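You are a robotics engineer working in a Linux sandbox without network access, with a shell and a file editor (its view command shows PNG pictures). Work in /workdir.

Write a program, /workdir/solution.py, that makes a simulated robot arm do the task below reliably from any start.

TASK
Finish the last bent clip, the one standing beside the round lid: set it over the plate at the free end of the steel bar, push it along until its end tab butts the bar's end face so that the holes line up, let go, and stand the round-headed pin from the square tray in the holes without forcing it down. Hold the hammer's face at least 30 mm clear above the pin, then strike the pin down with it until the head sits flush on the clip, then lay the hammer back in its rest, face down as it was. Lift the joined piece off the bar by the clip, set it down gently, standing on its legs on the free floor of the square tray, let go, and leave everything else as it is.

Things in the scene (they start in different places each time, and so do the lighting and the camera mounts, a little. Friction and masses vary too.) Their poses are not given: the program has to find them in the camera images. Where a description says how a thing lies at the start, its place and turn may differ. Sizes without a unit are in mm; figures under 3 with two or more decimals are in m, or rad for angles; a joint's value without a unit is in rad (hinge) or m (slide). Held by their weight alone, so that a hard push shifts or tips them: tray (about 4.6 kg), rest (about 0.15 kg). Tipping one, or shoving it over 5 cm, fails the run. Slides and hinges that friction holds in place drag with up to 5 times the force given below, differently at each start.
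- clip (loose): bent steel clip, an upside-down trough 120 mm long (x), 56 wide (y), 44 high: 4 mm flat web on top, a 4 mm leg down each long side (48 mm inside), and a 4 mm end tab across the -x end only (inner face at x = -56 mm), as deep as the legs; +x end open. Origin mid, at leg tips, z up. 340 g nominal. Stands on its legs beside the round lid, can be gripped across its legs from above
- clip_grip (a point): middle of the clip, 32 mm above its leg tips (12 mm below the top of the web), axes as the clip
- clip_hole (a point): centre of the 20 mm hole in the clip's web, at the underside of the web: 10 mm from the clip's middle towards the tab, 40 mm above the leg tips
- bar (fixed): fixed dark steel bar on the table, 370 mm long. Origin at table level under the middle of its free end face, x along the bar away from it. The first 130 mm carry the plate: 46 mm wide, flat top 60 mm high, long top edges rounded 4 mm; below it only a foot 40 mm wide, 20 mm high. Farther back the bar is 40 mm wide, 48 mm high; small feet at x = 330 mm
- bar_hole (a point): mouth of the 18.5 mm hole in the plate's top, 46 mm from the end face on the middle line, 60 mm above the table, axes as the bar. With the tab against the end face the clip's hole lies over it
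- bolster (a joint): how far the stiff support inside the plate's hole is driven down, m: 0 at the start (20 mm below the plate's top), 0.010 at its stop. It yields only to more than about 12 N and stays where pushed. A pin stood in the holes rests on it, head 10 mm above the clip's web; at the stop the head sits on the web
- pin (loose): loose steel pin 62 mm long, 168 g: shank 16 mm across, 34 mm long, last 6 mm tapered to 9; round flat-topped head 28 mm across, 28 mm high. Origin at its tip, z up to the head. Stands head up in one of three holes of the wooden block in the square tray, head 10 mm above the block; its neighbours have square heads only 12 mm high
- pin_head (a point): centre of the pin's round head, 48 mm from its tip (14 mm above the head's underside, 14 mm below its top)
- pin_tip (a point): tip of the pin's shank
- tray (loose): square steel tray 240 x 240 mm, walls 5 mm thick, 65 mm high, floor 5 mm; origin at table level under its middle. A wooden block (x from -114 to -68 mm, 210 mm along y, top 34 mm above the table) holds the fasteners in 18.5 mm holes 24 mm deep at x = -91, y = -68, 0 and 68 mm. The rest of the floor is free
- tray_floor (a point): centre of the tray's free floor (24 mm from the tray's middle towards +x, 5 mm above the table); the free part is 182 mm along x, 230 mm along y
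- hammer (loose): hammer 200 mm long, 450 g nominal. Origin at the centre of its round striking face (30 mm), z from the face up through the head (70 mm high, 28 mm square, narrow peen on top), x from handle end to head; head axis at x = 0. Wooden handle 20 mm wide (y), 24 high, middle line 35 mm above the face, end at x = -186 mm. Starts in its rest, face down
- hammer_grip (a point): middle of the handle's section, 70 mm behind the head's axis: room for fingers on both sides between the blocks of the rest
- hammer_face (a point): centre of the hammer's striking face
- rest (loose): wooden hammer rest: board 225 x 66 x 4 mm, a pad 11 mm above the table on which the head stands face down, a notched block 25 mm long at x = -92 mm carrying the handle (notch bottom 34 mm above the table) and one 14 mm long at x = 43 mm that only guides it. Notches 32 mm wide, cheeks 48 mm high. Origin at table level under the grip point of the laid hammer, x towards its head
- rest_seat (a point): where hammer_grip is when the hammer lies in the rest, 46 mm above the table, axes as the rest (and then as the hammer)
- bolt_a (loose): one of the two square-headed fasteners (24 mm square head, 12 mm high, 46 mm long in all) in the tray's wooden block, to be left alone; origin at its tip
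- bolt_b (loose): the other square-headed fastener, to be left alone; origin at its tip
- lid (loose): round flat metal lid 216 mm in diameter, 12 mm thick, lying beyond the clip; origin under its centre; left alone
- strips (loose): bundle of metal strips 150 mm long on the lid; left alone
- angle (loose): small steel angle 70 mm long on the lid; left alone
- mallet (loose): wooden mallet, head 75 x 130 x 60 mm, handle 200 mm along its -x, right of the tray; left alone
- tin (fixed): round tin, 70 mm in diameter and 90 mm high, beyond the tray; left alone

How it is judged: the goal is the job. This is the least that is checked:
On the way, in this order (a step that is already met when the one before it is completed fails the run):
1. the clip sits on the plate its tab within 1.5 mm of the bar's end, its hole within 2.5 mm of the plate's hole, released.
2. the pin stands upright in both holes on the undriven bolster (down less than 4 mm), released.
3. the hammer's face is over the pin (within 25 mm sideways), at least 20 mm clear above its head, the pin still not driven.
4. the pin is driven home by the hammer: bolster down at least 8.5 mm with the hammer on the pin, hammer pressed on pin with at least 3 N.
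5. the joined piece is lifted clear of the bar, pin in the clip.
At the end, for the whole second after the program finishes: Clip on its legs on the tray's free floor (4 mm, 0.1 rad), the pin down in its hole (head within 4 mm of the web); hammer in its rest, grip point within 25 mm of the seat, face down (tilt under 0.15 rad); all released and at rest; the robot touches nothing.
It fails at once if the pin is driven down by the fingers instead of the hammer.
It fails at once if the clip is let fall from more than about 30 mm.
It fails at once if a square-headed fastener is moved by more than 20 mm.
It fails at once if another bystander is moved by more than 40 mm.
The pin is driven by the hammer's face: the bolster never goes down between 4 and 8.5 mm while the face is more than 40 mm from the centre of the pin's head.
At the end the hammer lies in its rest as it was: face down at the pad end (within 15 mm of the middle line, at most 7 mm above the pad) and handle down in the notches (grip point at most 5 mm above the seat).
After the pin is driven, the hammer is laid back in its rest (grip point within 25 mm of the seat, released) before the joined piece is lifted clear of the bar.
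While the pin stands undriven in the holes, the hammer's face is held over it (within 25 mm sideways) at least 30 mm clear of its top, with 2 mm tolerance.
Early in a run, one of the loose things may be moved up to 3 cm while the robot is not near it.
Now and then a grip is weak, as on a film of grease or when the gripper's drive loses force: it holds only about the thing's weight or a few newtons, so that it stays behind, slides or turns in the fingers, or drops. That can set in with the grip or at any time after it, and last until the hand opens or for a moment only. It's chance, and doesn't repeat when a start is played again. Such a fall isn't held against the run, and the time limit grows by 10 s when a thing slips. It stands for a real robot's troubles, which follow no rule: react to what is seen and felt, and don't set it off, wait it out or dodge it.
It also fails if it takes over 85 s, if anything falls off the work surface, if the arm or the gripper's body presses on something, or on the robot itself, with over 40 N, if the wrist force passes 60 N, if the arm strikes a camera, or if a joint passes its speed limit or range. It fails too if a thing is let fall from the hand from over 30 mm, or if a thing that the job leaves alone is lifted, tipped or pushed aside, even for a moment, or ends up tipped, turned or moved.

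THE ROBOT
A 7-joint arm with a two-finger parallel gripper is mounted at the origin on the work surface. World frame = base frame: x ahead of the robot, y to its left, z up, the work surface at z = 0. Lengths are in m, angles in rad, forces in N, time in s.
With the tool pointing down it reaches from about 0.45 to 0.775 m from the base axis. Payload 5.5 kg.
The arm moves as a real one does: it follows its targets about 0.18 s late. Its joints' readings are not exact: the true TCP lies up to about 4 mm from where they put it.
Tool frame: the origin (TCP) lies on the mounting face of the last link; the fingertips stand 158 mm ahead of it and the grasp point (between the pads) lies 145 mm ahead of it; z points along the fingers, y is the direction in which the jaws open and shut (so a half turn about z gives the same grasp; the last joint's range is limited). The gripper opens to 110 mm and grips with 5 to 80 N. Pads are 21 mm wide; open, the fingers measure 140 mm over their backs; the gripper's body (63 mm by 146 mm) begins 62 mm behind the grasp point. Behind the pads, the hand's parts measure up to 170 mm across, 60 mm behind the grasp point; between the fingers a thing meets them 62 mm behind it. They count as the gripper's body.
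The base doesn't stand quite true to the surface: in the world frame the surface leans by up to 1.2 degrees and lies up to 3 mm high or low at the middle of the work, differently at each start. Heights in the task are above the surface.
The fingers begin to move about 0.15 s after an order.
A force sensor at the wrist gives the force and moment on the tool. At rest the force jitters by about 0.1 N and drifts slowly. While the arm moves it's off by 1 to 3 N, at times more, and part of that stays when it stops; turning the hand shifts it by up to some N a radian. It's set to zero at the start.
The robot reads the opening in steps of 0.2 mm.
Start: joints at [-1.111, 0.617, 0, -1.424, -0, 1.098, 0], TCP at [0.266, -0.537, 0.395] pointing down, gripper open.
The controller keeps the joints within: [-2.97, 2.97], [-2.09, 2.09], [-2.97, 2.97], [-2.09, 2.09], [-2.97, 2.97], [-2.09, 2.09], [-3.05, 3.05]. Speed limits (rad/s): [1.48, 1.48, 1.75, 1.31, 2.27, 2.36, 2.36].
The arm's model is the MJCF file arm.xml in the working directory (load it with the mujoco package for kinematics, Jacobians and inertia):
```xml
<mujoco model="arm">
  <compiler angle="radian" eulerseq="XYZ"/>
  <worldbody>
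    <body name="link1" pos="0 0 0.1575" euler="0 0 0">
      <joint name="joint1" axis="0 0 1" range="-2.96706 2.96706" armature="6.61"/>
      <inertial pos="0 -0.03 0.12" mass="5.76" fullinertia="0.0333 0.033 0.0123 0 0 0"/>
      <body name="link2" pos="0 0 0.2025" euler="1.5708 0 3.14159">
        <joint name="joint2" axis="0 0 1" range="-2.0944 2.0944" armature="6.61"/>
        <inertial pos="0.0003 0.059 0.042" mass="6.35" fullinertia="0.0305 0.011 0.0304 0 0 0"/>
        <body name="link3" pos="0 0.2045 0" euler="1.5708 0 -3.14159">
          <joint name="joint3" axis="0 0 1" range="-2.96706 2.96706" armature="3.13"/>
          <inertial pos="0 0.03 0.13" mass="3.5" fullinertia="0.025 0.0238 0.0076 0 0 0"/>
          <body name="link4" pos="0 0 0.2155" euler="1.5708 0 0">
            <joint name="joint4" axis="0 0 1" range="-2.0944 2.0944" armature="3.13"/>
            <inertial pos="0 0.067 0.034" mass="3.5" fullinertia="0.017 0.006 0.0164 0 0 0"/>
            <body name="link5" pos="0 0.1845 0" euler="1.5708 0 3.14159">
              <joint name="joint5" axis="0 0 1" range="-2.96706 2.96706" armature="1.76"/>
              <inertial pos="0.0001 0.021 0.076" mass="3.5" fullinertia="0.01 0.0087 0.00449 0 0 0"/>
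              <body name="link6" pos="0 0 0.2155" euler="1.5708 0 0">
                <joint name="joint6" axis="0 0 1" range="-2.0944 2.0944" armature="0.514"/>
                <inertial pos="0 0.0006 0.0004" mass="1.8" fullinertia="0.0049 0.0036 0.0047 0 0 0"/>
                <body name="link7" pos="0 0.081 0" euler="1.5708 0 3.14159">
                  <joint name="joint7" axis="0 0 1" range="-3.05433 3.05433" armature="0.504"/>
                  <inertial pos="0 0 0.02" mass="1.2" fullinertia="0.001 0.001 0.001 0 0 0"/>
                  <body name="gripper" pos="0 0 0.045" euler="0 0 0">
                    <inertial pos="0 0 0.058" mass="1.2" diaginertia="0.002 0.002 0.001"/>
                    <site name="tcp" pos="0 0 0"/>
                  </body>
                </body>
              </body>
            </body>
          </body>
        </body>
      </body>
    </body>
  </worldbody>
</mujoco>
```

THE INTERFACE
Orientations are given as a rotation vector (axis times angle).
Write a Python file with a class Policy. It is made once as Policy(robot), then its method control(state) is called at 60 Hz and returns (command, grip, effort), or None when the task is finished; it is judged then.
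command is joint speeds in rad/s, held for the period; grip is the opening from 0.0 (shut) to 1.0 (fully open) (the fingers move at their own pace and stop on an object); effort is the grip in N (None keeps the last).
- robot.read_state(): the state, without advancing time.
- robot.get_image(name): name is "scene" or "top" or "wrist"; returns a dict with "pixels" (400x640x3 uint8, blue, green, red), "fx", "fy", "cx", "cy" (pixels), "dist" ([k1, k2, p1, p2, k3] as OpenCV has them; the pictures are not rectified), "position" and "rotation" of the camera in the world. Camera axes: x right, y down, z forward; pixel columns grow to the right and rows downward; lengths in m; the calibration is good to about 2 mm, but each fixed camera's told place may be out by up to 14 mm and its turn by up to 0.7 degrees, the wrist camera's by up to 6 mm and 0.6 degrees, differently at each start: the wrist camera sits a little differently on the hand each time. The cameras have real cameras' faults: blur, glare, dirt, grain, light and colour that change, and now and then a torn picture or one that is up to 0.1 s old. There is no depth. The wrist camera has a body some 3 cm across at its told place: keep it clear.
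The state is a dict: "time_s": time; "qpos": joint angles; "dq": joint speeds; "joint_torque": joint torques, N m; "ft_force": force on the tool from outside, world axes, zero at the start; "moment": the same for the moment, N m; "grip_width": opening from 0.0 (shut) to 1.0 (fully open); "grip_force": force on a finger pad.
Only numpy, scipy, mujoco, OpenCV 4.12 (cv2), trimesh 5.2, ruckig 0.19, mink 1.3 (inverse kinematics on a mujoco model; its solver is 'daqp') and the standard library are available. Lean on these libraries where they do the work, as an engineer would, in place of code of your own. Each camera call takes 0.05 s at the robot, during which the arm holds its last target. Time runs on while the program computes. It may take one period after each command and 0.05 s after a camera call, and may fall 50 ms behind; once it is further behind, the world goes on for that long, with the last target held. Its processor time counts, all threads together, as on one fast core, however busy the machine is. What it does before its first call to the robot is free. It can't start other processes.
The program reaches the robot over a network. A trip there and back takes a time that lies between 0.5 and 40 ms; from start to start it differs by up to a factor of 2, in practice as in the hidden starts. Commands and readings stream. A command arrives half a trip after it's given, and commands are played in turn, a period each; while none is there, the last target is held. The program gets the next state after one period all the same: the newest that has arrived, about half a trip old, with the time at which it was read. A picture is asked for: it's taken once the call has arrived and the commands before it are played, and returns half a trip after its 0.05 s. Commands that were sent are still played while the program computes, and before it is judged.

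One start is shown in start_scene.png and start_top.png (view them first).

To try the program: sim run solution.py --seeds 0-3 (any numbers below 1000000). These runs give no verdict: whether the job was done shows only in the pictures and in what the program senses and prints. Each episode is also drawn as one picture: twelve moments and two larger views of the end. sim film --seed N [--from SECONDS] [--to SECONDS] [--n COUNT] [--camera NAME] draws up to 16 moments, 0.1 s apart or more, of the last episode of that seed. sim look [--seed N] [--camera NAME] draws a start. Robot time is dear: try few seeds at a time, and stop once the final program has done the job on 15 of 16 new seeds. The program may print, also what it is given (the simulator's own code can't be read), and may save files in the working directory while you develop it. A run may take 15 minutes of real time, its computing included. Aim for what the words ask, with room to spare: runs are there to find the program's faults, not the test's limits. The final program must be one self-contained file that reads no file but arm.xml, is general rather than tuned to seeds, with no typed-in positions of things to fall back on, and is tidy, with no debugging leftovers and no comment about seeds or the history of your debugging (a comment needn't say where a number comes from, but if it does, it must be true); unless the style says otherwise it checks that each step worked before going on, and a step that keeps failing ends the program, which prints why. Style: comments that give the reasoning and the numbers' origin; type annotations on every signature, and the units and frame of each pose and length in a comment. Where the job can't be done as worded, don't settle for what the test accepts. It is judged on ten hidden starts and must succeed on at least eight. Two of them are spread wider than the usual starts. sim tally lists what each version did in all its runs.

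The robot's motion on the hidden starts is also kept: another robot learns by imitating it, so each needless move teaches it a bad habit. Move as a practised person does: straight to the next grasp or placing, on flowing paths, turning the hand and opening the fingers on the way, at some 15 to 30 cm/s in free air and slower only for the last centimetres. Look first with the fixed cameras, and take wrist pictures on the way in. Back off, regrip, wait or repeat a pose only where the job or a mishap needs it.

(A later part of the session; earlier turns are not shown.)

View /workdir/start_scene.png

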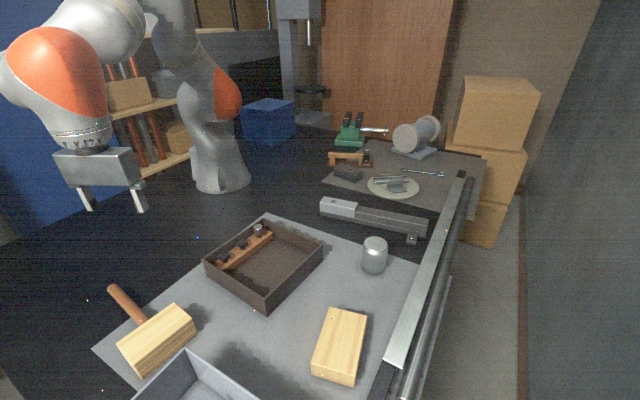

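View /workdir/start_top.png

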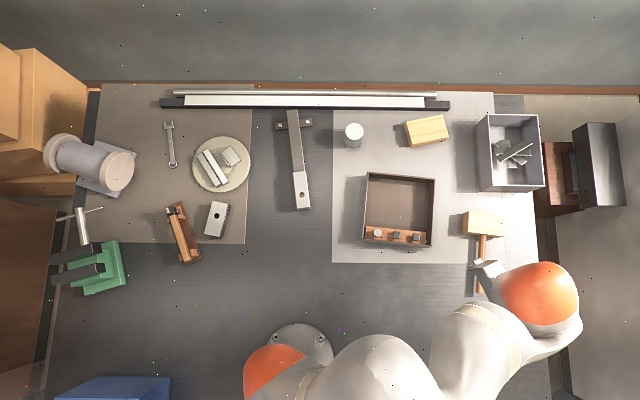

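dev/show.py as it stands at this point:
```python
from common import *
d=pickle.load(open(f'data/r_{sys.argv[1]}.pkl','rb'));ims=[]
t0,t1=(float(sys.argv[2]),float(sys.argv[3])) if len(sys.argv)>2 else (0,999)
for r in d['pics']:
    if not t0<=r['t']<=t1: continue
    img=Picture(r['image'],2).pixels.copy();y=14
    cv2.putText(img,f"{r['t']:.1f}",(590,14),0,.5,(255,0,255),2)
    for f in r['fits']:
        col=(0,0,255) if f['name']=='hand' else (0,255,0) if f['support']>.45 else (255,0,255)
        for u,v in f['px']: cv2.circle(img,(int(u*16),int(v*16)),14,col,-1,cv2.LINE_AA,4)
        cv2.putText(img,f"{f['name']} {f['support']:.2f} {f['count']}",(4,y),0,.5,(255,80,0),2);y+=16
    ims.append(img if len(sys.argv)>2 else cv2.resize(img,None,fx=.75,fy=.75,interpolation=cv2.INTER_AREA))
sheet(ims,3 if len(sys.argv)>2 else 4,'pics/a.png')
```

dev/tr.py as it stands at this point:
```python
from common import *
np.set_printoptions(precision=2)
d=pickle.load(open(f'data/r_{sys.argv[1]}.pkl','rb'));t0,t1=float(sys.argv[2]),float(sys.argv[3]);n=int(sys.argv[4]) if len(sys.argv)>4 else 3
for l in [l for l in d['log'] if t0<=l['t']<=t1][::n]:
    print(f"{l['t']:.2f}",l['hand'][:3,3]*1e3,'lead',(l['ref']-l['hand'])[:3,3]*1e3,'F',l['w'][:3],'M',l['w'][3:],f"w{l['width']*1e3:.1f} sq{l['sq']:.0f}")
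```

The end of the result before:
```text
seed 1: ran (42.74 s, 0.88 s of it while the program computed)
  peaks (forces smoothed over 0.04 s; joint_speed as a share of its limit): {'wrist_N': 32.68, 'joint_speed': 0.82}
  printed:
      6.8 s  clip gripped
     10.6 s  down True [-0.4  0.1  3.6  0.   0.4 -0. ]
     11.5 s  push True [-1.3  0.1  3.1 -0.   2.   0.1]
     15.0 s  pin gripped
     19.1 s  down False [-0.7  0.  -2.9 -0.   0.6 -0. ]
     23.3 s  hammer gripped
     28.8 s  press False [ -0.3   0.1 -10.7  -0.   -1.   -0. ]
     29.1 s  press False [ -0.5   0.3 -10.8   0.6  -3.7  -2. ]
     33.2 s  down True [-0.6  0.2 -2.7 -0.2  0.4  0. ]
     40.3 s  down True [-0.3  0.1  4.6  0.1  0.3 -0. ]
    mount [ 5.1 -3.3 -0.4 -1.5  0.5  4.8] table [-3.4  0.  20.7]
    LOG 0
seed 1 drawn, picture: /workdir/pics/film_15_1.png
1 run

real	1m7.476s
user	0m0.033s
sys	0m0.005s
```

```bash
cd /workdir; python dev/show.py 0; python dev/tr.py 0 5.9 7.3; echo; python dev/tr.py 0 9.0 12.0; echo;  python dev/tr.py 0 17 19.5; echo; python dev/tr.py 0 26.5 29.5
```

View /workdir/pics/a.png

View /workdir/pics/film_15_1.png

```text
5.91 [406.9  269.65  69.34] lead [ 3.12 -2.13 -2.87] F [-1.63 -0.34 -0.91] M [-0.04 -0.04  0.02] w77.9 sq0
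5.96 [408.13 268.75  68.46] lead [ 1.88 -1.23 -4.3 ] F [-1.64 -0.83 -0.53] M [-0.04 -0.04  0.03] w77.9 sq0
6.01 [408.93 268.24  67.76] lead [ 1.08 -0.72 -7.73] F [-1.55 -0.67  0.55] M [-0.03 -0.03  0.02] w77.9 sq0
6.06 [409.42 267.96  66.71] lead [  0.59  -0.44 -12.07] F [-1.2  -0.86  1.3 ] M [-0.02 -0.02  0.02] w77.9 sq0
6.11 [409.74 267.81  64.82] lead [  0.27  -0.29 -16.12] F [-1.54  0.15  1.09] M [-0.02 -0.01  0.02] w77.9 sq0
6.16 [409.93 267.74  61.82] lead [  0.08  -0.21 -18.92] F [-0.99 -0.18  0.72] M [-0.01 -0.01  0.02] w77.9 sq0
6.21 [410.   267.67  57.73] lead [  0.02  -0.14 -19.79] F [-1.82 -0.13  0.97] M [-0.02 -0.    0.02] w77.9 sq0
6.26 [410.07 267.65  53.03] lead [ -0.05  -0.12 -18.51] F [-1.27  0.12  1.16] M [-0.01 -0.01  0.03] w77.9 sq0
6.31 [410.08 267.62  48.06] lead [ -0.07  -0.1  -15.19] F [-1.43 -0.49 -0.6 ] M [-0.01 -0.01  0.02] w77.9 sq0
6.36 [410.05 267.58  43.4 ] lead [ -0.03  -0.05 -11.03] F [-1.78 -0.08 -1.04] M [-0.01 -0.01  0.02] w77.9 sq0
6.41 [410.04 267.55  39.63] lead [-0.03 -0.03 -7.29] F [-1.24  0.16 -0.43] M [-0.01 -0.01  0.02] w77.9 sq0
6.46 [409.97 267.51  36.81] lead [ 0.05  0.01 -4.47] F [-1.5  -0.51 -1.25] M [-0.01 -0.01  0.01] w77.9 sq0
6.51 [409.95 267.49  34.98] lead [ 0.06  0.03 -2.65] F [-1.34 -0.74 -0.68] M [-0.01 -0.01  0.02] w77.9 sq0
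6.56 [409.96 267.49  33.88] lead [ 0.05  0.03 -1.54] F [-1.53 -0.19 -0.27] M [-0.01 -0.01  0.02] w77.9 sq0
6.61 [409.97 267.5   33.23] lead [ 0.04  0.02 -0.89] F [-1.55 -0.38 -0.43] M [-0.02 -0.01  0.02] w77.9 sq0
6.66 [410.   267.51  32.85] lead [ 0.02  0.01 -0.52] F [-1.55 -0.54 -0.08] M [-0.01 -0.01  0.02] w77.9 sq0
6.71 [410.01 267.51  32.64] lead [ 0.01  0.01 -0.3 ] F [-1.72 -0.67  0.25] M [-0.01 -0.01  0.02] w73.3 sq0
6.76 [410.01 267.52  32.51] lead [ 0.01  0.   -0.17] F [-1.48 -0.4   0.13] M [-0.01 -0.01  0.02] w58.2 sq0
6.81 [410.01 267.51  32.48] lead [ 0.    0.01 -0.02] F [-2.06 -1.1   5.34] M [-0.1   0.35  0.04] w55.7 sq30
6.86 [410.01 267.51  32.47] lead [0.   0.01 0.8 ] F [-2.29 -1.24  6.5 ] M [-0.12  0.42  0.04] w55.7 sq30
6.91 [410.   267.51  32.49] lead [0.01 0.02 3.  ] F [-2.16 -1.03  3.61] M [-0.07  0.31  0.03] w55.7 sq30
6.96 [409.97 267.49  32.63] lead [0.05 0.03 7.  ] F [-1.88 -0.23 -4.01] M [-0.04 -0.    0.02] w55.7 sq30
7.01 [409.89 267.45  33.32] lead [ 0.12  0.08 12.45] F [-1.79 -0.52 -4.63] M [-0.03  0.    0.02] w55.7 sq30
7.06 [409.85 267.42  35.03] lead [ 0.16  0.11 18.77] F [-1.51 -0.64 -5.29] M [-0.04 -0.    0.02] w55.7 sq30
7.11 [409.82 267.4   38.1 ] lead [ 0.19  0.13 25.02] F [-1.99  0.51 -4.98] M [-0.04 -0.    0.02] w55.7 sq30
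7.16 [409.82 267.39  42.76] lead [ 0.2   0.13 30.29] F [-2.23  0.9  -5.27] M [-0.05 -0.    0.01] w55.7 sq30
7.21 [409.86 267.43  48.99] lead [ 0.16  0.09 34.06] F [-2.17 -0.43 -6.01] M [-0.03  0.    0.02] w55.7 sq30
7.26 [409.93 267.48  56.57] lead [ 0.1   0.03 36.48] F [-1.74 -1.22 -4.98] M [-0.03 -0.    0.02] w55.7 sq30

9.01 [523.    87.8  135.14] lead [  4.35 -10.    -2.95] F [ 0.5   2.19 -4.36] M [-0.04 -0.   -0.04] w55.7 sq30
9.06 [524.18  84.81 134.9 ] lead [ 3.69 -7.47 -6.85] F [ 1.81  1.82 -3.43] M [-0.04  0.04 -0.04] w55.7 sq30
9.11 [525.26  82.3  134.14] lead [  2.66  -4.99 -11.97] F [ 0.48  1.78 -2.31] M [-0.06  0.06 -0.04] w55.7 sq30
9.16 [526.19  80.41 132.43] lead [  1.73  -3.11 -17.19] F [ 0.6   2.26 -1.61] M [-0.06  0.07 -0.05] w55.7 sq30
9.21 [526.9   79.13 129.44] lead [  1.02  -1.83 -21.51] F [ 1.08  2.32 -1.07] M [-0.06  0.08 -0.05] w55.7 sq30
9.32 [527.61  77.87 119.02] lead [  0.29  -0.59 -18.06] F [ 1.04  2.71 -4.93] M [-0.02  0.1  -0.05] w55.7 sq30
9.37 [527.64  77.6  114.61] lead [  0.21  -0.39 -19.59] F [ 0.39  2.11 -3.13] M [-0.02  0.12 -0.04] w55.7 sq30
9.42 [527.77  77.47 110.18] lead [  0.03  -0.32 -19.39] F [ 0.51  3.25 -3.04] M [-0.01  0.1  -0.04] w55.7 sq30
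9.47 [527.83  77.37 105.25] lead [ -0.08  -0.27 -16.69] F [ 0.41  3.45 -3.44] M [-0.01  0.09 -0.05] w55.7 sq30
9.52 [527.82  77.29 100.37] lead [ -0.1   -0.19 -12.39] F [ 0.4   2.92 -3.94] M [-0.01  0.11 -0.05] w55.7 sq30
9.57 [527.73  77.21  96.13] lead [-0.03 -0.11 -8.7 ] F [ 0.81  3.36 -4.15] M [-0.01  0.13 -0.04] w55.7 sq30
9.62 [527.61  77.16  92.94] lead [ 0.05 -0.06 -7.5 ] F [ 0.18  2.77 -4.17] M [-0.01  0.13 -0.05] w55.7 sq30
9.67 [527.57  77.12  90.73] lead [ 0.06 -0.02 -7.79] F [ 0.99  2.63 -3.67] M [-0.01  0.13 -0.05] w55.7 sq30
9.72 [527.58  77.1   88.88] lead [ 0.02 -0.01 -8.44] F [ 0.86  2.76 -3.02] M [-0.01  0.12 -0.05] w55.7 sq30
9.77 [527.59  77.1   86.93] lead [-0.03 -0.01 -8.99] F [ 0.79  2.88 -2.52] M [-0.01  0.12 -0.05] w55.7 sq30
9.82 [527.58  77.09  84.8 ] lead [-0.04 -0.   -9.36] F [ 1.29  2.69 -2.51] M [-0.    0.12 -0.05] w55.7 sq30
9.87 [527.55  77.09  82.52] lead [-0.04  0.   -9.58] F [ 1.15  2.8  -2.91] M [-0.01  0.12 -0.05] w55.7 sq30
9.92 [527.52  77.08  80.16] lead [-0.04  0.01 -9.71] F [ 0.5   3.04 -3.36] M [-0.01  0.12 -0.05] w55.7 sq30
9.97 [527.49  77.08  77.74] lead [-0.05  0.   -9.79] F [ 0.44  2.88 -3.83] M [-0.01  0.12 -0.05] w55.7 sq30
10.02 [527.45  77.08  75.28] lead [-0.04  0.01 -9.83] F [ 0.83  3.23 -3.47] M [-0.01  0.12 -0.05] w55.7 sq30
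10.07 [527.42  77.08  72.81] lead [-0.04  0.01 -9.8 ] F [ 1.32  2.92 -3.28] M [-0.01  0.12 -0.04] w55.7 sq30
10.12 [527.38  77.07  70.31] lead [-0.03  0.01 -9.44] F [ 0.98  2.54 -2.7 ] M [-0.01  0.13 -0.05] w55.7 sq30
10.17 [527.35  77.07  67.84] lead [-0.02  0.01 -8.78] F [ 0.63  3.13 -2.71] M [-0.01  0.12 -0.06] w55.7 sq30
10.22 [527.31  77.07  65.45] lead [ 0.    0.01 -7.93] F [ 1.05  2.29 -2.8 ] M [-0.01  0.12 -0.04] w55.7 sq30
10.27 [527.28  77.07  63.22] lead [ 0.02  0.01 -7.02] F [ 1.24  2.42 -2.85] M [-0.01  0.12 -0.05] w55.7 sq30
10.32 [527.24  77.07  61.21] lead [ 0.04  0.01 -6.13] F [ 1.34  2.32 -3.51] M [-0.01  0.12 -0.05] w55.7 sq30
10.37 [527.21  77.07  59.42] lead [ 0.06  0.01 -5.31] F [ 0.9   2.62 -3.2 ] M [-0.01  0.12 -0.05] w55.7 sq30
10.42 [527.19  77.06  57.87] lead [ 0.07  0.02 -4.57] F [ 0.59  2.8  -3.65] M [-0.01  0.12 -0.05] w55.7 sq30
10.47 [527.17  77.06  56.51] lead [ 0.08  0.02 -3.91] F [ 0.91  2.77 -3.4 ] M [-0.01  0.12 -0.05] w55.7 sq30
10.52 [527.16  77.06  55.34] lead [ 0.09  0.02 -3.35] F [ 1.01  2.43 -3.61] M [-0.01  0.13 -0.05] w55.7 sq30
10.57 [527.14  77.06  54.34] lead [ 0.09  0.01 -2.95] F [-0.1   3.47  1.24] M [ 0.15  0.47 -0.07] w55.7 sq30
10.62 [527.12  77.1   53.58] lead [ 0.15 -0.02  0.6 ] F [-1.54  3.08  7.41] M [ 0.05  0.98 -0.05] w55.7 sq30
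10.67 [527.08  77.1   53.06] lead [ 0.19 -0.02  1.44] F [-1.73  3.08  7.77] M [ 0.02  0.95 -0.05] w55.7 sq30
10.72 [527.07  77.1   53.24] lead [ 0.2  -0.02  1.34] F [-0.88  2.91  2.34] M [ 0.01  0.58 -0.05] w55.7 sq30
10.77 [527.14  77.07  53.55] lead [0.45 0.05 1.01] F [ 0.69  2.91 -3.48] M [-0.01  0.12 -0.05] w55.7 sq30
10.82 [527.16  77.06  53.87] lead [1.78 0.26 0.68] F [ 0.59  3.04 -3.22] M [-0.01  0.12 -0.04] w55.7 sq30
10.87 [527.25  77.08  54.1 ] lead [3.16 0.45 0.43] F [ 0.22  2.9  -3.22] M [-0.01  0.15 -0.05] w55.7 sq30
10.92 [527.63  77.13  54.24] lead [4.05 0.59 0.27] F [ 0.55  2.98 -3.08] M [-0.01  0.15 -0.05] w55.7 sq30
10.97 [528.4   77.24  54.33] lead [4.37 0.64 0.17] F [ 0.52  2.94 -2.87] M [-0.01  0.15 -0.05] w55.7 sq30
11.02 [529.39  77.39  54.37] lead [4.31 0.62 0.12] F [ 0.52  2.77 -3.21] M [-0.01  0.13 -0.05] w55.7 sq30
11.07 [530.48  77.54  54.39] lead [4.02 0.58 0.09] F [ 0.28  3.   -2.97] M [-0.01  0.12 -0.05] w55.7 sq30
11.12 [531.53  77.69  54.39] lead [3.64 0.53 0.08] F [ 0.92  2.84 -3.2 ] M [-0.02  0.11 -0.05] w55.7 sq30
11.17 [532.51  77.84  54.39] lead [3.26 0.47 0.07] F [ 0.8   2.78 -3.37] M [-0.01  0.12 -0.04] w55.7 sq30
11.22 [533.4   77.96  54.39] lead [2.97 0.43 0.07] F [ 0.8   3.06 -3.03] M [-0.01  0.12 -0.04] w55.7 sq30
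11.27 [534.19  78.08  54.38] lead [2.77 0.4  0.07] F [ 0.9   2.76 -3.26] M [-0.01  0.11 -0.05] w55.7 sq30
11.32 [534.9   78.18  54.37] lead [2.66 0.39 0.07] F [ 0.71  3.45 -3.25] M [-0.02  0.11 -0.05] w55.7 sq30
11.37 [535.56  78.28  54.36] lead [2.59 0.38 0.07] F [ 0.95  2.99 -3.12] M [-0.01  0.12 -0.05] w55.7 sq30
11.42 [536.    78.33  54.3 ] lead [2.75 0.41 0.13] F [-4.16  2.25 -3.68] M [-0.16  1.23  0.01] w55.7 sq30
11.47 [536.18  78.37  54.15] lead [ 0.   -0.    0.31] F [-7.99  1.52 -3.03] M [-0.29  2.13  0.05] w55.7 sq30
11.52 [536.38  78.41  54.01] lead [-0.2  -0.04  0.44] F [-12.1    0.81  -2.33] M [-0.42  3.05  0.07] w55.7 sq30
11.57 [536.35  78.4   53.94] lead [-0.16 -0.03  0.51] F [-9.84  1.25 -1.35] M [-0.35  2.59  0.06] w55.7 sq30
11.62 [536.2   78.37  54.02] lead [-0.01 -0.01  0.44] F [-6.59  1.77 -1.89] M [-0.23  1.75  0.04] w55.7 sq30
11.67 [536.41  78.4   54.22] lead [-0.22 -0.03  0.24] F [0.93 2.47 0.14] M [-0.    0.05 -0.05] w60.3 sq0
11.72 [536.55  78.42  54.41] lead [-0.36 -0.05  0.33] F [0.95 2.57 0.23] M [-0.01  0.07 -0.04] w71.4 sq0
11.77 [536.43  78.4   54.45] lead [-0.24 -0.04  1.49] F [0.8  2.81 0.18] M [-0.01  0.09 -0.05] w75.6 sq0
11.82 [536.33  78.38  54.53] lead [-0.14 -0.02  4.23] F [ 0.76  2.86 -0.15] M [-0.01  0.08 -0.05] w77.2 sq0
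11.87 [536.23  78.37  54.89] lead [-0.04 -0.    8.69] F [ 0.55  2.82 -0.31] M [-0.01  0.09 -0.05] w77.7 sq0
11.92 [536.17  78.37  55.93] lead [ 0.02 -0.   14.45] F [ 0.84  3.04 -0.67] M [-0.01  0.09 -0.04] w77.9 sq0
11.97 [536.11  78.36  58.07] lead [ 0.08  0.01 20.85] F [ 1.34  2.1  -1.25] M [-0.01  0.1  -0.04] w77.9 sq0

17.01 [523.65  48.84 145.85] lead [ 3.15 22.17 -0.23] F [ 1.97  5.68 -1.2 ] M [ 0.23 -0.08 -0.05] w27.4 sq20
17.06 [524.68  55.64 145.83] lead [ 2.67 19.   -1.42] F [ 0.73  4.09 -2.18] M [ 0.1  -0.05 -0.05] w27.4 sq20
17.11 [525.46  60.98 145.76] lead [ 2.67 15.57 -4.04] F [ 0.94  3.46 -1.58] M [ 0.04 -0.04 -0.05] w27.4 sq20
17.16 [526.15  65.71 145.41] lead [ 2.91 11.64 -7.49] F [ 1.2   4.39 -1.02] M [ 0.06 -0.02 -0.05] w27.4 sq20
17.21 [526.83  69.65 144.43] lead [  3.11   8.03 -10.75] F [ 0.39  4.34 -1.57] M [ 0.09 -0.02 -0.06] w27.4 sq20
17.26 [527.57  72.6  142.57] lead [  2.69   5.29 -12.85] F [ 0.39  3.14 -1.28] M [ 0.07 -0.03 -0.05] w27.4 sq20
17.38 [529.18  76.24 136.04] lead [ 1.1   1.66 -9.29] F [ 1.1   2.73 -3.22] M [ 0.04 -0.07 -0.05] w27.4 sq20
17.43 [529.6   76.92 133.75] lead [ 0.74  0.98 -8.47] F [ 0.8   2.84 -2.11] M [ 0.03 -0.07 -0.05] w27.4 sq20
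17.48 [529.86  77.33 131.46] lead [ 0.53  0.57 -6.51] F [ 1.58  2.83 -1.83] M [ 0.02 -0.07 -0.05] w27.4 sq20
17.52 [530.01  77.57 129.31] lead [ 0.43  0.33 -4.25] F [ 1.24  3.09 -2.14] M [ 0.02 -0.07 -0.05] w27.4 sq20
17.57 [530.09  77.7  127.64] lead [ 0.38  0.2  -2.58] F [ 0.76  3.01 -2.36] M [ 0.02 -0.07 -0.06] w27.4 sq20
17.62 [530.17  77.77 126.56] lead [ 0.26  0.12 -2.24] F [ 0.83  3.06 -2.1 ] M [ 0.01 -0.08 -0.06] w27.4 sq20
17.68 [530.27  77.83 125.9 ] lead [ 0.12  0.07 -3.48] F [ 0.94  2.89 -1.97] M [ 0.02 -0.08 -0.05] w27.4 sq20
17.73 [530.35  77.86 125.34] lead [ 0.01  0.04 -4.92] F [ 1.21  3.56 -1.4 ] M [ 0.01 -0.08 -0.05] w27.4 sq20
17.77 [530.4   77.87 124.49] lead [-0.09  0.02 -6.07] F [ 0.76  2.88 -1.28] M [ 0.02 -0.08 -0.06] w27.4 sq20
17.82 [530.4   77.89 123.25] lead [-0.12  0.   -6.84] F [ 1.16  3.13 -1.4 ] M [ 0.02 -0.08 -0.05] w27.4 sq20
17.88 [530.37  77.88 121.71] lead [-0.13  0.01 -7.3 ] F [ 1.42  2.95 -1.14] M [ 0.01 -0.07 -0.05] w27.4 sq20
17.93 [530.33  77.89 119.99] lead [-0.14  0.01 -7.57] F [ 1.24  3.22 -1.61] M [ 0.01 -0.08 -0.04] w27.4 sq20
17.98 [530.29  77.89 118.15] lead [-0.13  0.01 -7.73] F [ 0.97  2.97 -1.56] M [ 0.01 -0.08 -0.05] w27.4 sq20
18.02 [530.25  77.89 116.24] lead [-0.13  0.   -7.82] F [ 1.11  3.09 -1.78] M [ 0.02 -0.07 -0.05] w27.4 sq20
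18.07 [530.21  77.89 114.29] lead [-0.13  0.   -7.87] F [ 1.47  3.43 -1.18] M [ 0.02 -0.08 -0.05] w27.4 sq20
18.12 [530.17  77.89 112.32] lead [-0.12  0.   -7.84] F [ 1.11  2.85 -1.45] M [ 0.01 -0.07 -0.05] w27.4 sq20
18.18 [530.13  77.89 110.34] lead [-0.12  0.   -7.53] F [ 1.12  2.97 -1.41] M [ 0.02 -0.07 -0.05] w27.4 sq20
18.23 [530.08  77.88 108.37] lead [-0.1   0.01 -6.98] F [ 0.13  2.7  -0.49] M [-0.02  0.11 -0.05] w27.4 sq20
18.27 [529.97  77.87 106.46] lead [-0.01  0.02 -6.29] F [ 1.11  3.09 -1.63] M [ 0.01 -0.03 -0.05] w27.4 sq20
18.32 [529.96  77.88 104.69] lead [-0.02  0.01 -5.56] F [ 0.7   3.06 -1.59] M [-0.    0.07 -0.04] w27.4 sq20
18.38 [529.9   77.88 103.1 ] lead [ 0.02  0.01 -4.85] F [ 0.44  2.56 -1.46] M [-0.01  0.1  -0.05] w27.4 sq20
18.43 [529.85  77.87 101.69] lead [ 0.06  0.02 -4.19] F [ 0.03  2.75 -1.42] M [-0.04  0.12 -0.05] w27.4 sq20
18.48 [529.82  77.86 100.45] lead [ 0.08  0.03 -3.6 ] F [-0.16  2.53 -1.27] M [-0.06  0.16 -0.05] w27.4 sq20
18.52 [529.79  77.86  99.39] lead [ 0.09  0.03 -3.13] F [-0.44  2.68 -1.13] M [-0.06  0.17 -0.04] w27.4 sq20
18.57 [529.76  77.85  98.47] lead [ 0.11  0.04 -2.81] F [-0.41  2.4  -1.53] M [-0.08  0.17 -0.05] w27.4 sq20
18.62 [529.75  77.85  97.67] lead [ 0.11  0.04 -2.62] F [-0.36  2.23 -1.53] M [-0.09  0.2  -0.06] w27.4 sq20
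18.68 [529.73  77.84  96.94] lead [ 0.12  0.04 -2.49] F [-0.13  2.06 -1.35] M [-0.09  0.22 -0.05] w27.4 sq20
18.73 [529.71  77.84  96.27] lead [ 0.12  0.05 -2.42] F [-0.21  1.95 -1.14] M [-0.11  0.22 -0.05] w27.4 sq20
18.77 [529.7   77.84  95.63] lead [ 0.12  0.05 -2.38] F [-0.66  2.48 -1.16] M [-0.12  0.24 -0.05] w27.4 sq20
18.82 [529.68  77.83  95.01] lead [ 0.13  0.05 -2.35] F [-0.4   2.22 -1.19] M [-0.12  0.26 -0.05] w27.4 sq20
18.88 [529.66  77.83  94.39] lead [ 0.14  0.06 -2.33] F [-0.65  2.16 -0.9 ] M [-0.13  0.27 -0.05] w27.4 sq20
18.93 [529.65  77.83  93.78] lead [ 0.14  0.06 -2.32] F [-0.52  2.13 -1.09] M [-0.15  0.28 -0.04] w27.4 sq20
18.98 [529.63  77.82  93.18] lead [ 0.15  0.06 -2.32] F [-0.68  2.3  -1.13] M [-0.15  0.29 -0.05] w27.4 sq20
19.02 [529.62  77.82  92.57] lead [ 0.15  0.07 -2.32] F [-0.83  2.07 -1.02] M [-0.16  0.31 -0.05] w27.4 sq20
19.07 [529.59  77.82  91.97] lead [ 0.16  0.06 -2.22] F [-0.96  1.74 -1.27] M [-0.17  0.33 -0.05] w27.4 sq20
19.12 [529.58  77.81  91.37] lead [ 0.18  0.07 -1.64] F [-1.01  1.58 -1.51] M [-0.17  0.32 -0.05] w27.4 sq20
19.18 [529.56  77.8   90.8 ] lead [ 0.2   0.08 -1.07] F [-1.24  1.69 -1.23] M [-0.18  0.33 -0.05] w27.4 sq20
19.23 [529.54  77.8   90.35] lead [ 0.22  0.08 -0.62] F [-0.81  1.86 -1.24] M [-0.19  0.34 -0.04] w27.4 sq20
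19.27 [529.67  77.85  90.1 ] lead [ 0.08  0.03 -0.34] F [ 1.33  2.84 -0.13] M [ 0.02 -0.07 -0.05] w36.4 sq0
19.32 [529.74  77.88  89.96] lead [0.02 0.01 0.3 ] F [ 1.14  2.75 -0.06] M [ 0.02 -0.07 -0.05] w45.2 sq0
19.38 [529.75  77.89  89.88] lead [ 0.   -0.    2.05] F [ 1.14  2.79 -0.24] M [ 0.02 -0.08 -0.05] w48.2 sq0
19.43 [529.71  77.88  89.96] lead [0.04 0.01 5.46] F [ 1.26  2.84 -0.34] M [ 0.01 -0.08 -0.05] w49.4 sq0
19.48 [529.71  77.88  90.45] lead [ 0.05  0.01 10.44] F [ 1.    2.7  -0.92] M [ 0.01 -0.07 -0.05] w49.9 sq0

26.51 [471.86  68.93 183.84] lead [ 0.02  0.02 -3.68] F [ 0.95  3.01 -4.41] M [-0.01  0.07 -0.05] w19.5 sq80
26.56 [471.88  68.94 183.51] lead [-0.05  0.01 -5.86] F [ 0.75  2.76 -4.14] M [-0.01  0.07 -0.06] w19.5 sq80
26.61 [471.86  68.94 182.58] lead [-0.08  0.01 -7.42] F [ 1.02  3.11 -4.25] M [-0.01  0.07 -0.05] w19.5 sq80
26.66 [471.83  68.94 181.08] lead [-0.09  0.01 -8.43] F [ 0.97  2.97 -3.83] M [-0.01  0.07 -0.05] w19.5 sq80
26.71 [471.78  68.95 179.19] lead [-0.1   0.01 -9.03] F [ 0.36  2.77 -3.78] M [-0.01  0.07 -0.05] w19.5 sq80
26.76 [471.72  68.94 177.03] lead [-0.08  0.02 -9.38] F [ 0.91  2.8  -4.04] M [-0.01  0.07 -0.05] w19.5 sq80
26.81 [471.67  68.95 174.74] lead [-0.08  0.01 -9.58] F [ 0.68  2.74 -4.17] M [-0.01  0.07 -0.05] w19.5 sq80
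26.86 [471.61  68.95 172.35] lead [-0.07  0.01 -9.7 ] F [ 0.54  2.96 -4.12] M [-0.01  0.07 -0.05] w19.5 sq80
26.91 [471.57  68.94 169.93] lead [-0.08  0.02 -9.77] F [ 0.59  2.81 -3.73] M [-0.    0.08 -0.05] w19.5 sq80
26.96 [471.52  68.93 167.46] lead [-0.07  0.03 -9.81] F [ 0.64  3.14 -3.81] M [-0.01  0.06 -0.06] w19.5 sq80
27.01 [471.47  68.94 164.98] lead [-0.07  0.02 -9.83] F [ 1.11  3.04 -3.99] M [-0.01  0.07 -0.05] w19.5 sq80
27.06 [471.41  68.94 162.5 ] lead [-0.06  0.02 -9.83] F [ 0.72  3.56 -4.18] M [-0.01  0.06 -0.05] w19.5 sq80
27.11 [471.37  68.94 160.01] lead [-0.06  0.02 -9.65] F [ 0.59  2.45 -4.14] M [-0.    0.07 -0.05] w19.5 sq80
27.16 [471.32  68.94 157.52] lead [-0.05  0.02 -9.11] F [ 1.29  2.94 -4.21] M [-0.02  0.07 -0.05] w19.5 sq80
27.21 [471.27  68.94 155.07] lead [-0.03  0.02 -8.33] F [ 1.27  2.96 -4.33] M [-0.01  0.07 -0.05] w19.5 sq80
27.26 [471.21  68.94 152.75] lead [-0.    0.03 -7.43] F [ 0.84  2.8  -4.23] M [-0.01  0.07 -0.05] w19.5 sq80
27.31 [471.16  68.94 150.63] lead [ 0.02  0.02 -6.53] F [ 0.86  2.69 -4.41] M [-0.01  0.07 -0.06] w19.5 sq80
27.36 [471.12  68.94 148.74] lead [ 0.05  0.02 -5.67] F [ 0.74  2.7  -4.83] M [-0.01  0.07 -0.05] w19.5 sq80
27.41 [471.08  68.93 147.07] lead [ 0.07  0.03 -4.89] F [ 1.01  3.02 -4.51] M [-0.02  0.07 -0.05] w19.5 sq80
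27.46 [471.05  68.94 145.62] lead [ 0.08  0.03 -4.19] F [ 0.57  3.02 -5.05] M [-0.01  0.07 -0.05] w19.5 sq80
27.51 [471.03  68.94 144.37] lead [ 0.1   0.03 -3.58] F [ 1.02  2.61 -4.19] M [-0.01  0.07 -0.05] w19.5 sq80
27.56 [471.01  68.94 143.29] lead [ 0.11  0.03 -3.1 ] F [ 1.22  2.73 -4.48] M [-0.02  0.07 -0.05] w19.5 sq80
27.61 [470.99  68.94 142.36] lead [ 0.11  0.02 -2.77] F [ 1.08  3.14 -4.29] M [-0.01  0.07 -0.06] w19.5 sq80
27.66 [470.98  68.94 141.56] lead [ 0.11  0.02 -2.57] F [ 1.    2.63 -4.63] M [-0.01  0.07 -0.05] w19.5 sq80
27.71 [470.96  68.94 140.83] lead [ 0.12  0.03 -2.45] F [ 0.99  2.86 -4.23] M [-0.01  0.07 -0.04] w19.5 sq80
27.76 [470.95  68.94 140.16] lead [ 0.11  0.03 -2.37] F [ 0.76  2.76 -4.43] M [-0.01  0.07 -0.05] w19.5 sq80
27.81 [470.95  68.94 139.52] lead [ 0.11  0.02 -2.33] F [ 0.53  2.73 -4.18] M [-0.01  0.07 -0.05] w19.5 sq80
27.86 [470.93  68.94 138.9 ] lead [ 0.11  0.02 -2.31] F [ 0.96  3.03 -4.42] M [-0.01  0.07 -0.05] w19.5 sq80
27.91 [470.98  68.95 138.31] lead [ 0.05  0.01 -2.32] F [ 1.3   2.8  -0.52] M [ 0.02 -0.31 -0.06] w19.5 sq80
27.96 [471.21  68.97 137.83] lead [-0.19 -0.01 -2.44] F [2.19 2.89 5.37] M [ 0.05 -0.77 -0.07] w19.5 sq80
28.01 [471.38  68.99 137.34] lead [-0.37 -0.03 -2.55] F [2.38 2.7  5.63] M [ 0.03 -0.74 -0.06] w19.5 sq80
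28.06 [471.4   68.99 136.77] lead [-0.4  -0.03 -2.58] F [1.94 2.82 5.44] M [ 0.03 -0.72 -0.06] w19.5 sq80
28.11 [471.38  69.   136.18] lead [-0.4  -0.03 -2.59] F [2.29 2.94 5.59] M [ 0.03 -0.72 -0.06] w19.5 sq80
28.16 [471.37  68.99 135.57] lead [-0.4  -0.03 -2.58] F [2.01 3.05 5.43] M [ 0.03 -0.72 -0.07] w19.5 sq80
28.21 [471.36  69.   134.97] lead [-0.4  -0.03 -2.59] F [2.06 2.96 5.47] M [ 0.03 -0.73 -0.07] w19.5 sq80
28.26 [471.35  69.   134.37] lead [-0.4  -0.03 -2.58] F [1.94 2.52 5.4 ] M [ 0.03 -0.72 -0.06] w19.5 sq80
28.31 [471.34  69.   133.77] lead [-0.4  -0.03 -2.58] F [2.08 2.7  5.37] M [ 0.02 -0.73 -0.07] w19.5 sq80
28.36 [471.33  69.   133.17] lead [-0.4  -0.03 -2.58] F [2.39 2.5  5.29] M [ 0.03 -0.72 -0.07] w19.5 sq80
28.41 [471.32  69.   132.58] lead [-0.4  -0.03 -2.59] F [2.11 2.44 5.24] M [ 0.03 -0.72 -0.07] w19.5 sq80
28.46 [471.31  69.   131.97] lead [-0.4  -0.04 -2.58] F [2.11 2.61 5.51] M [ 0.02 -0.73 -0.06] w19.5 sq80
28.51 [471.3   69.   131.37] lead [-0.41 -0.03 -2.58] F [2.48 2.67 5.86] M [ 0.02 -0.72 -0.07] w19.5 sq80
28.56 [471.28  69.   130.77] lead [-0.4  -0.03 -2.58] F [2.1  2.37 5.49] M [ 0.02 -0.72 -0.07] w19.5 sq80
28.61 [471.28  68.99 130.18] lead [-0.41 -0.03 -2.59] F [2.09 2.49 5.48] M [ 0.02 -0.72 -0.07] w19.5 sq80
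28.66 [471.26  68.99 129.57] lead [-0.4  -0.03 -2.58] F [2.08 2.62 5.45] M [ 0.03 -0.72 -0.07] w19.5 sq80
28.71 [471.26  69.   128.98] lead [-0.41 -0.03 -2.59] F [1.85 2.59 5.36] M [ 0.02 -0.73 -0.06] w19.5 sq80
28.76 [471.24  68.99 128.38] lead [-0.4  -0.03 -2.57] F [2.06 2.77 5.57] M [ 0.02 -0.72 -0.06] w19.5 sq80
28.81 [471.22  69.   127.79] lead [-0.38 -0.03 -2.12] F [-0.28  2.41 12.26] M [-0.03 -0.44 -0.07] w19.5 sq80
28.86 [471.17  68.99 127.33] lead [-0.33 -0.02 -1.67] F [-4.07  1.91 23.87] M [-0.03 -0.18 -0.06] w19.5 sq80
28.91 [471.28  69.01 127.01] lead [-0.44 -0.05 -1.35] F [-5.33  1.72 30.08] M [-0.01 -0.22 -0.06] w19.5 sq80
28.96 [471.34  69.03 126.76] lead [-0.5  -0.06 -1.1 ] F [-4.28  2.12 27.28] M [ 0.05 -0.23 -0.05] w19.5 sq80
29.01 [471.35  69.04 126.59] lead [-0.51 -0.07 -0.93] F [-4.38  2.36 27.7 ] M [ 0.05 -0.18 -0.04] w19.5 sq80
29.06 [471.34  69.04 126.47] lead [-0.5  -0.07 -0.8 ] F [-5.77  2.03 30.86] M [ 0.02 -0.08 -0.05] w19.5 sq80
29.17 [471.37  69.05 126.38] lead [-0.53 -0.08 -0.44] F [-5.37  2.27 28.77] M [ 0.04 -0.07 -0.04] w19.5 sq80
29.22 [471.35  69.04 126.34] lead [-0.51 -0.07  0.8 ] F [-5.5   2.15 30.  ] M [ 0.03 -0.06 -0.04] w19.5 sq80
29.27 [471.32  69.04 126.4 ] lead [-0.48 -0.07  3.56] F [-4.73  2.17 27.74] M [ 0.04 -0.16 -0.04] w19.5 sq80
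29.32 [471.37  69.05 126.7 ] lead [-0.53 -0.08  7.75] F [ 0.22  2.76 15.88] M [ 0.13 -0.85 -0.04] w19.5 sq80
29.37 [471.33  69.04 127.52] lead [-0.5  -0.08 12.41] F [ 2.58  3.49 -1.65] M [ 0.05 -0.41 -0.05] w19.5 sq80
29.42 [470.77  68.96 129.24] lead [ 0.06  0.01 16.49] F [ 0.69  3.27 -6.14] M [-0.02  0.12 -0.05] w19.5 sq80
29.47 [470.62  68.93 132.31] lead [ 0.23  0.07 18.83] F [ 0.76  3.23 -5.9 ] M [-0.02  0.09 -0.05] w19.5 sq80
```

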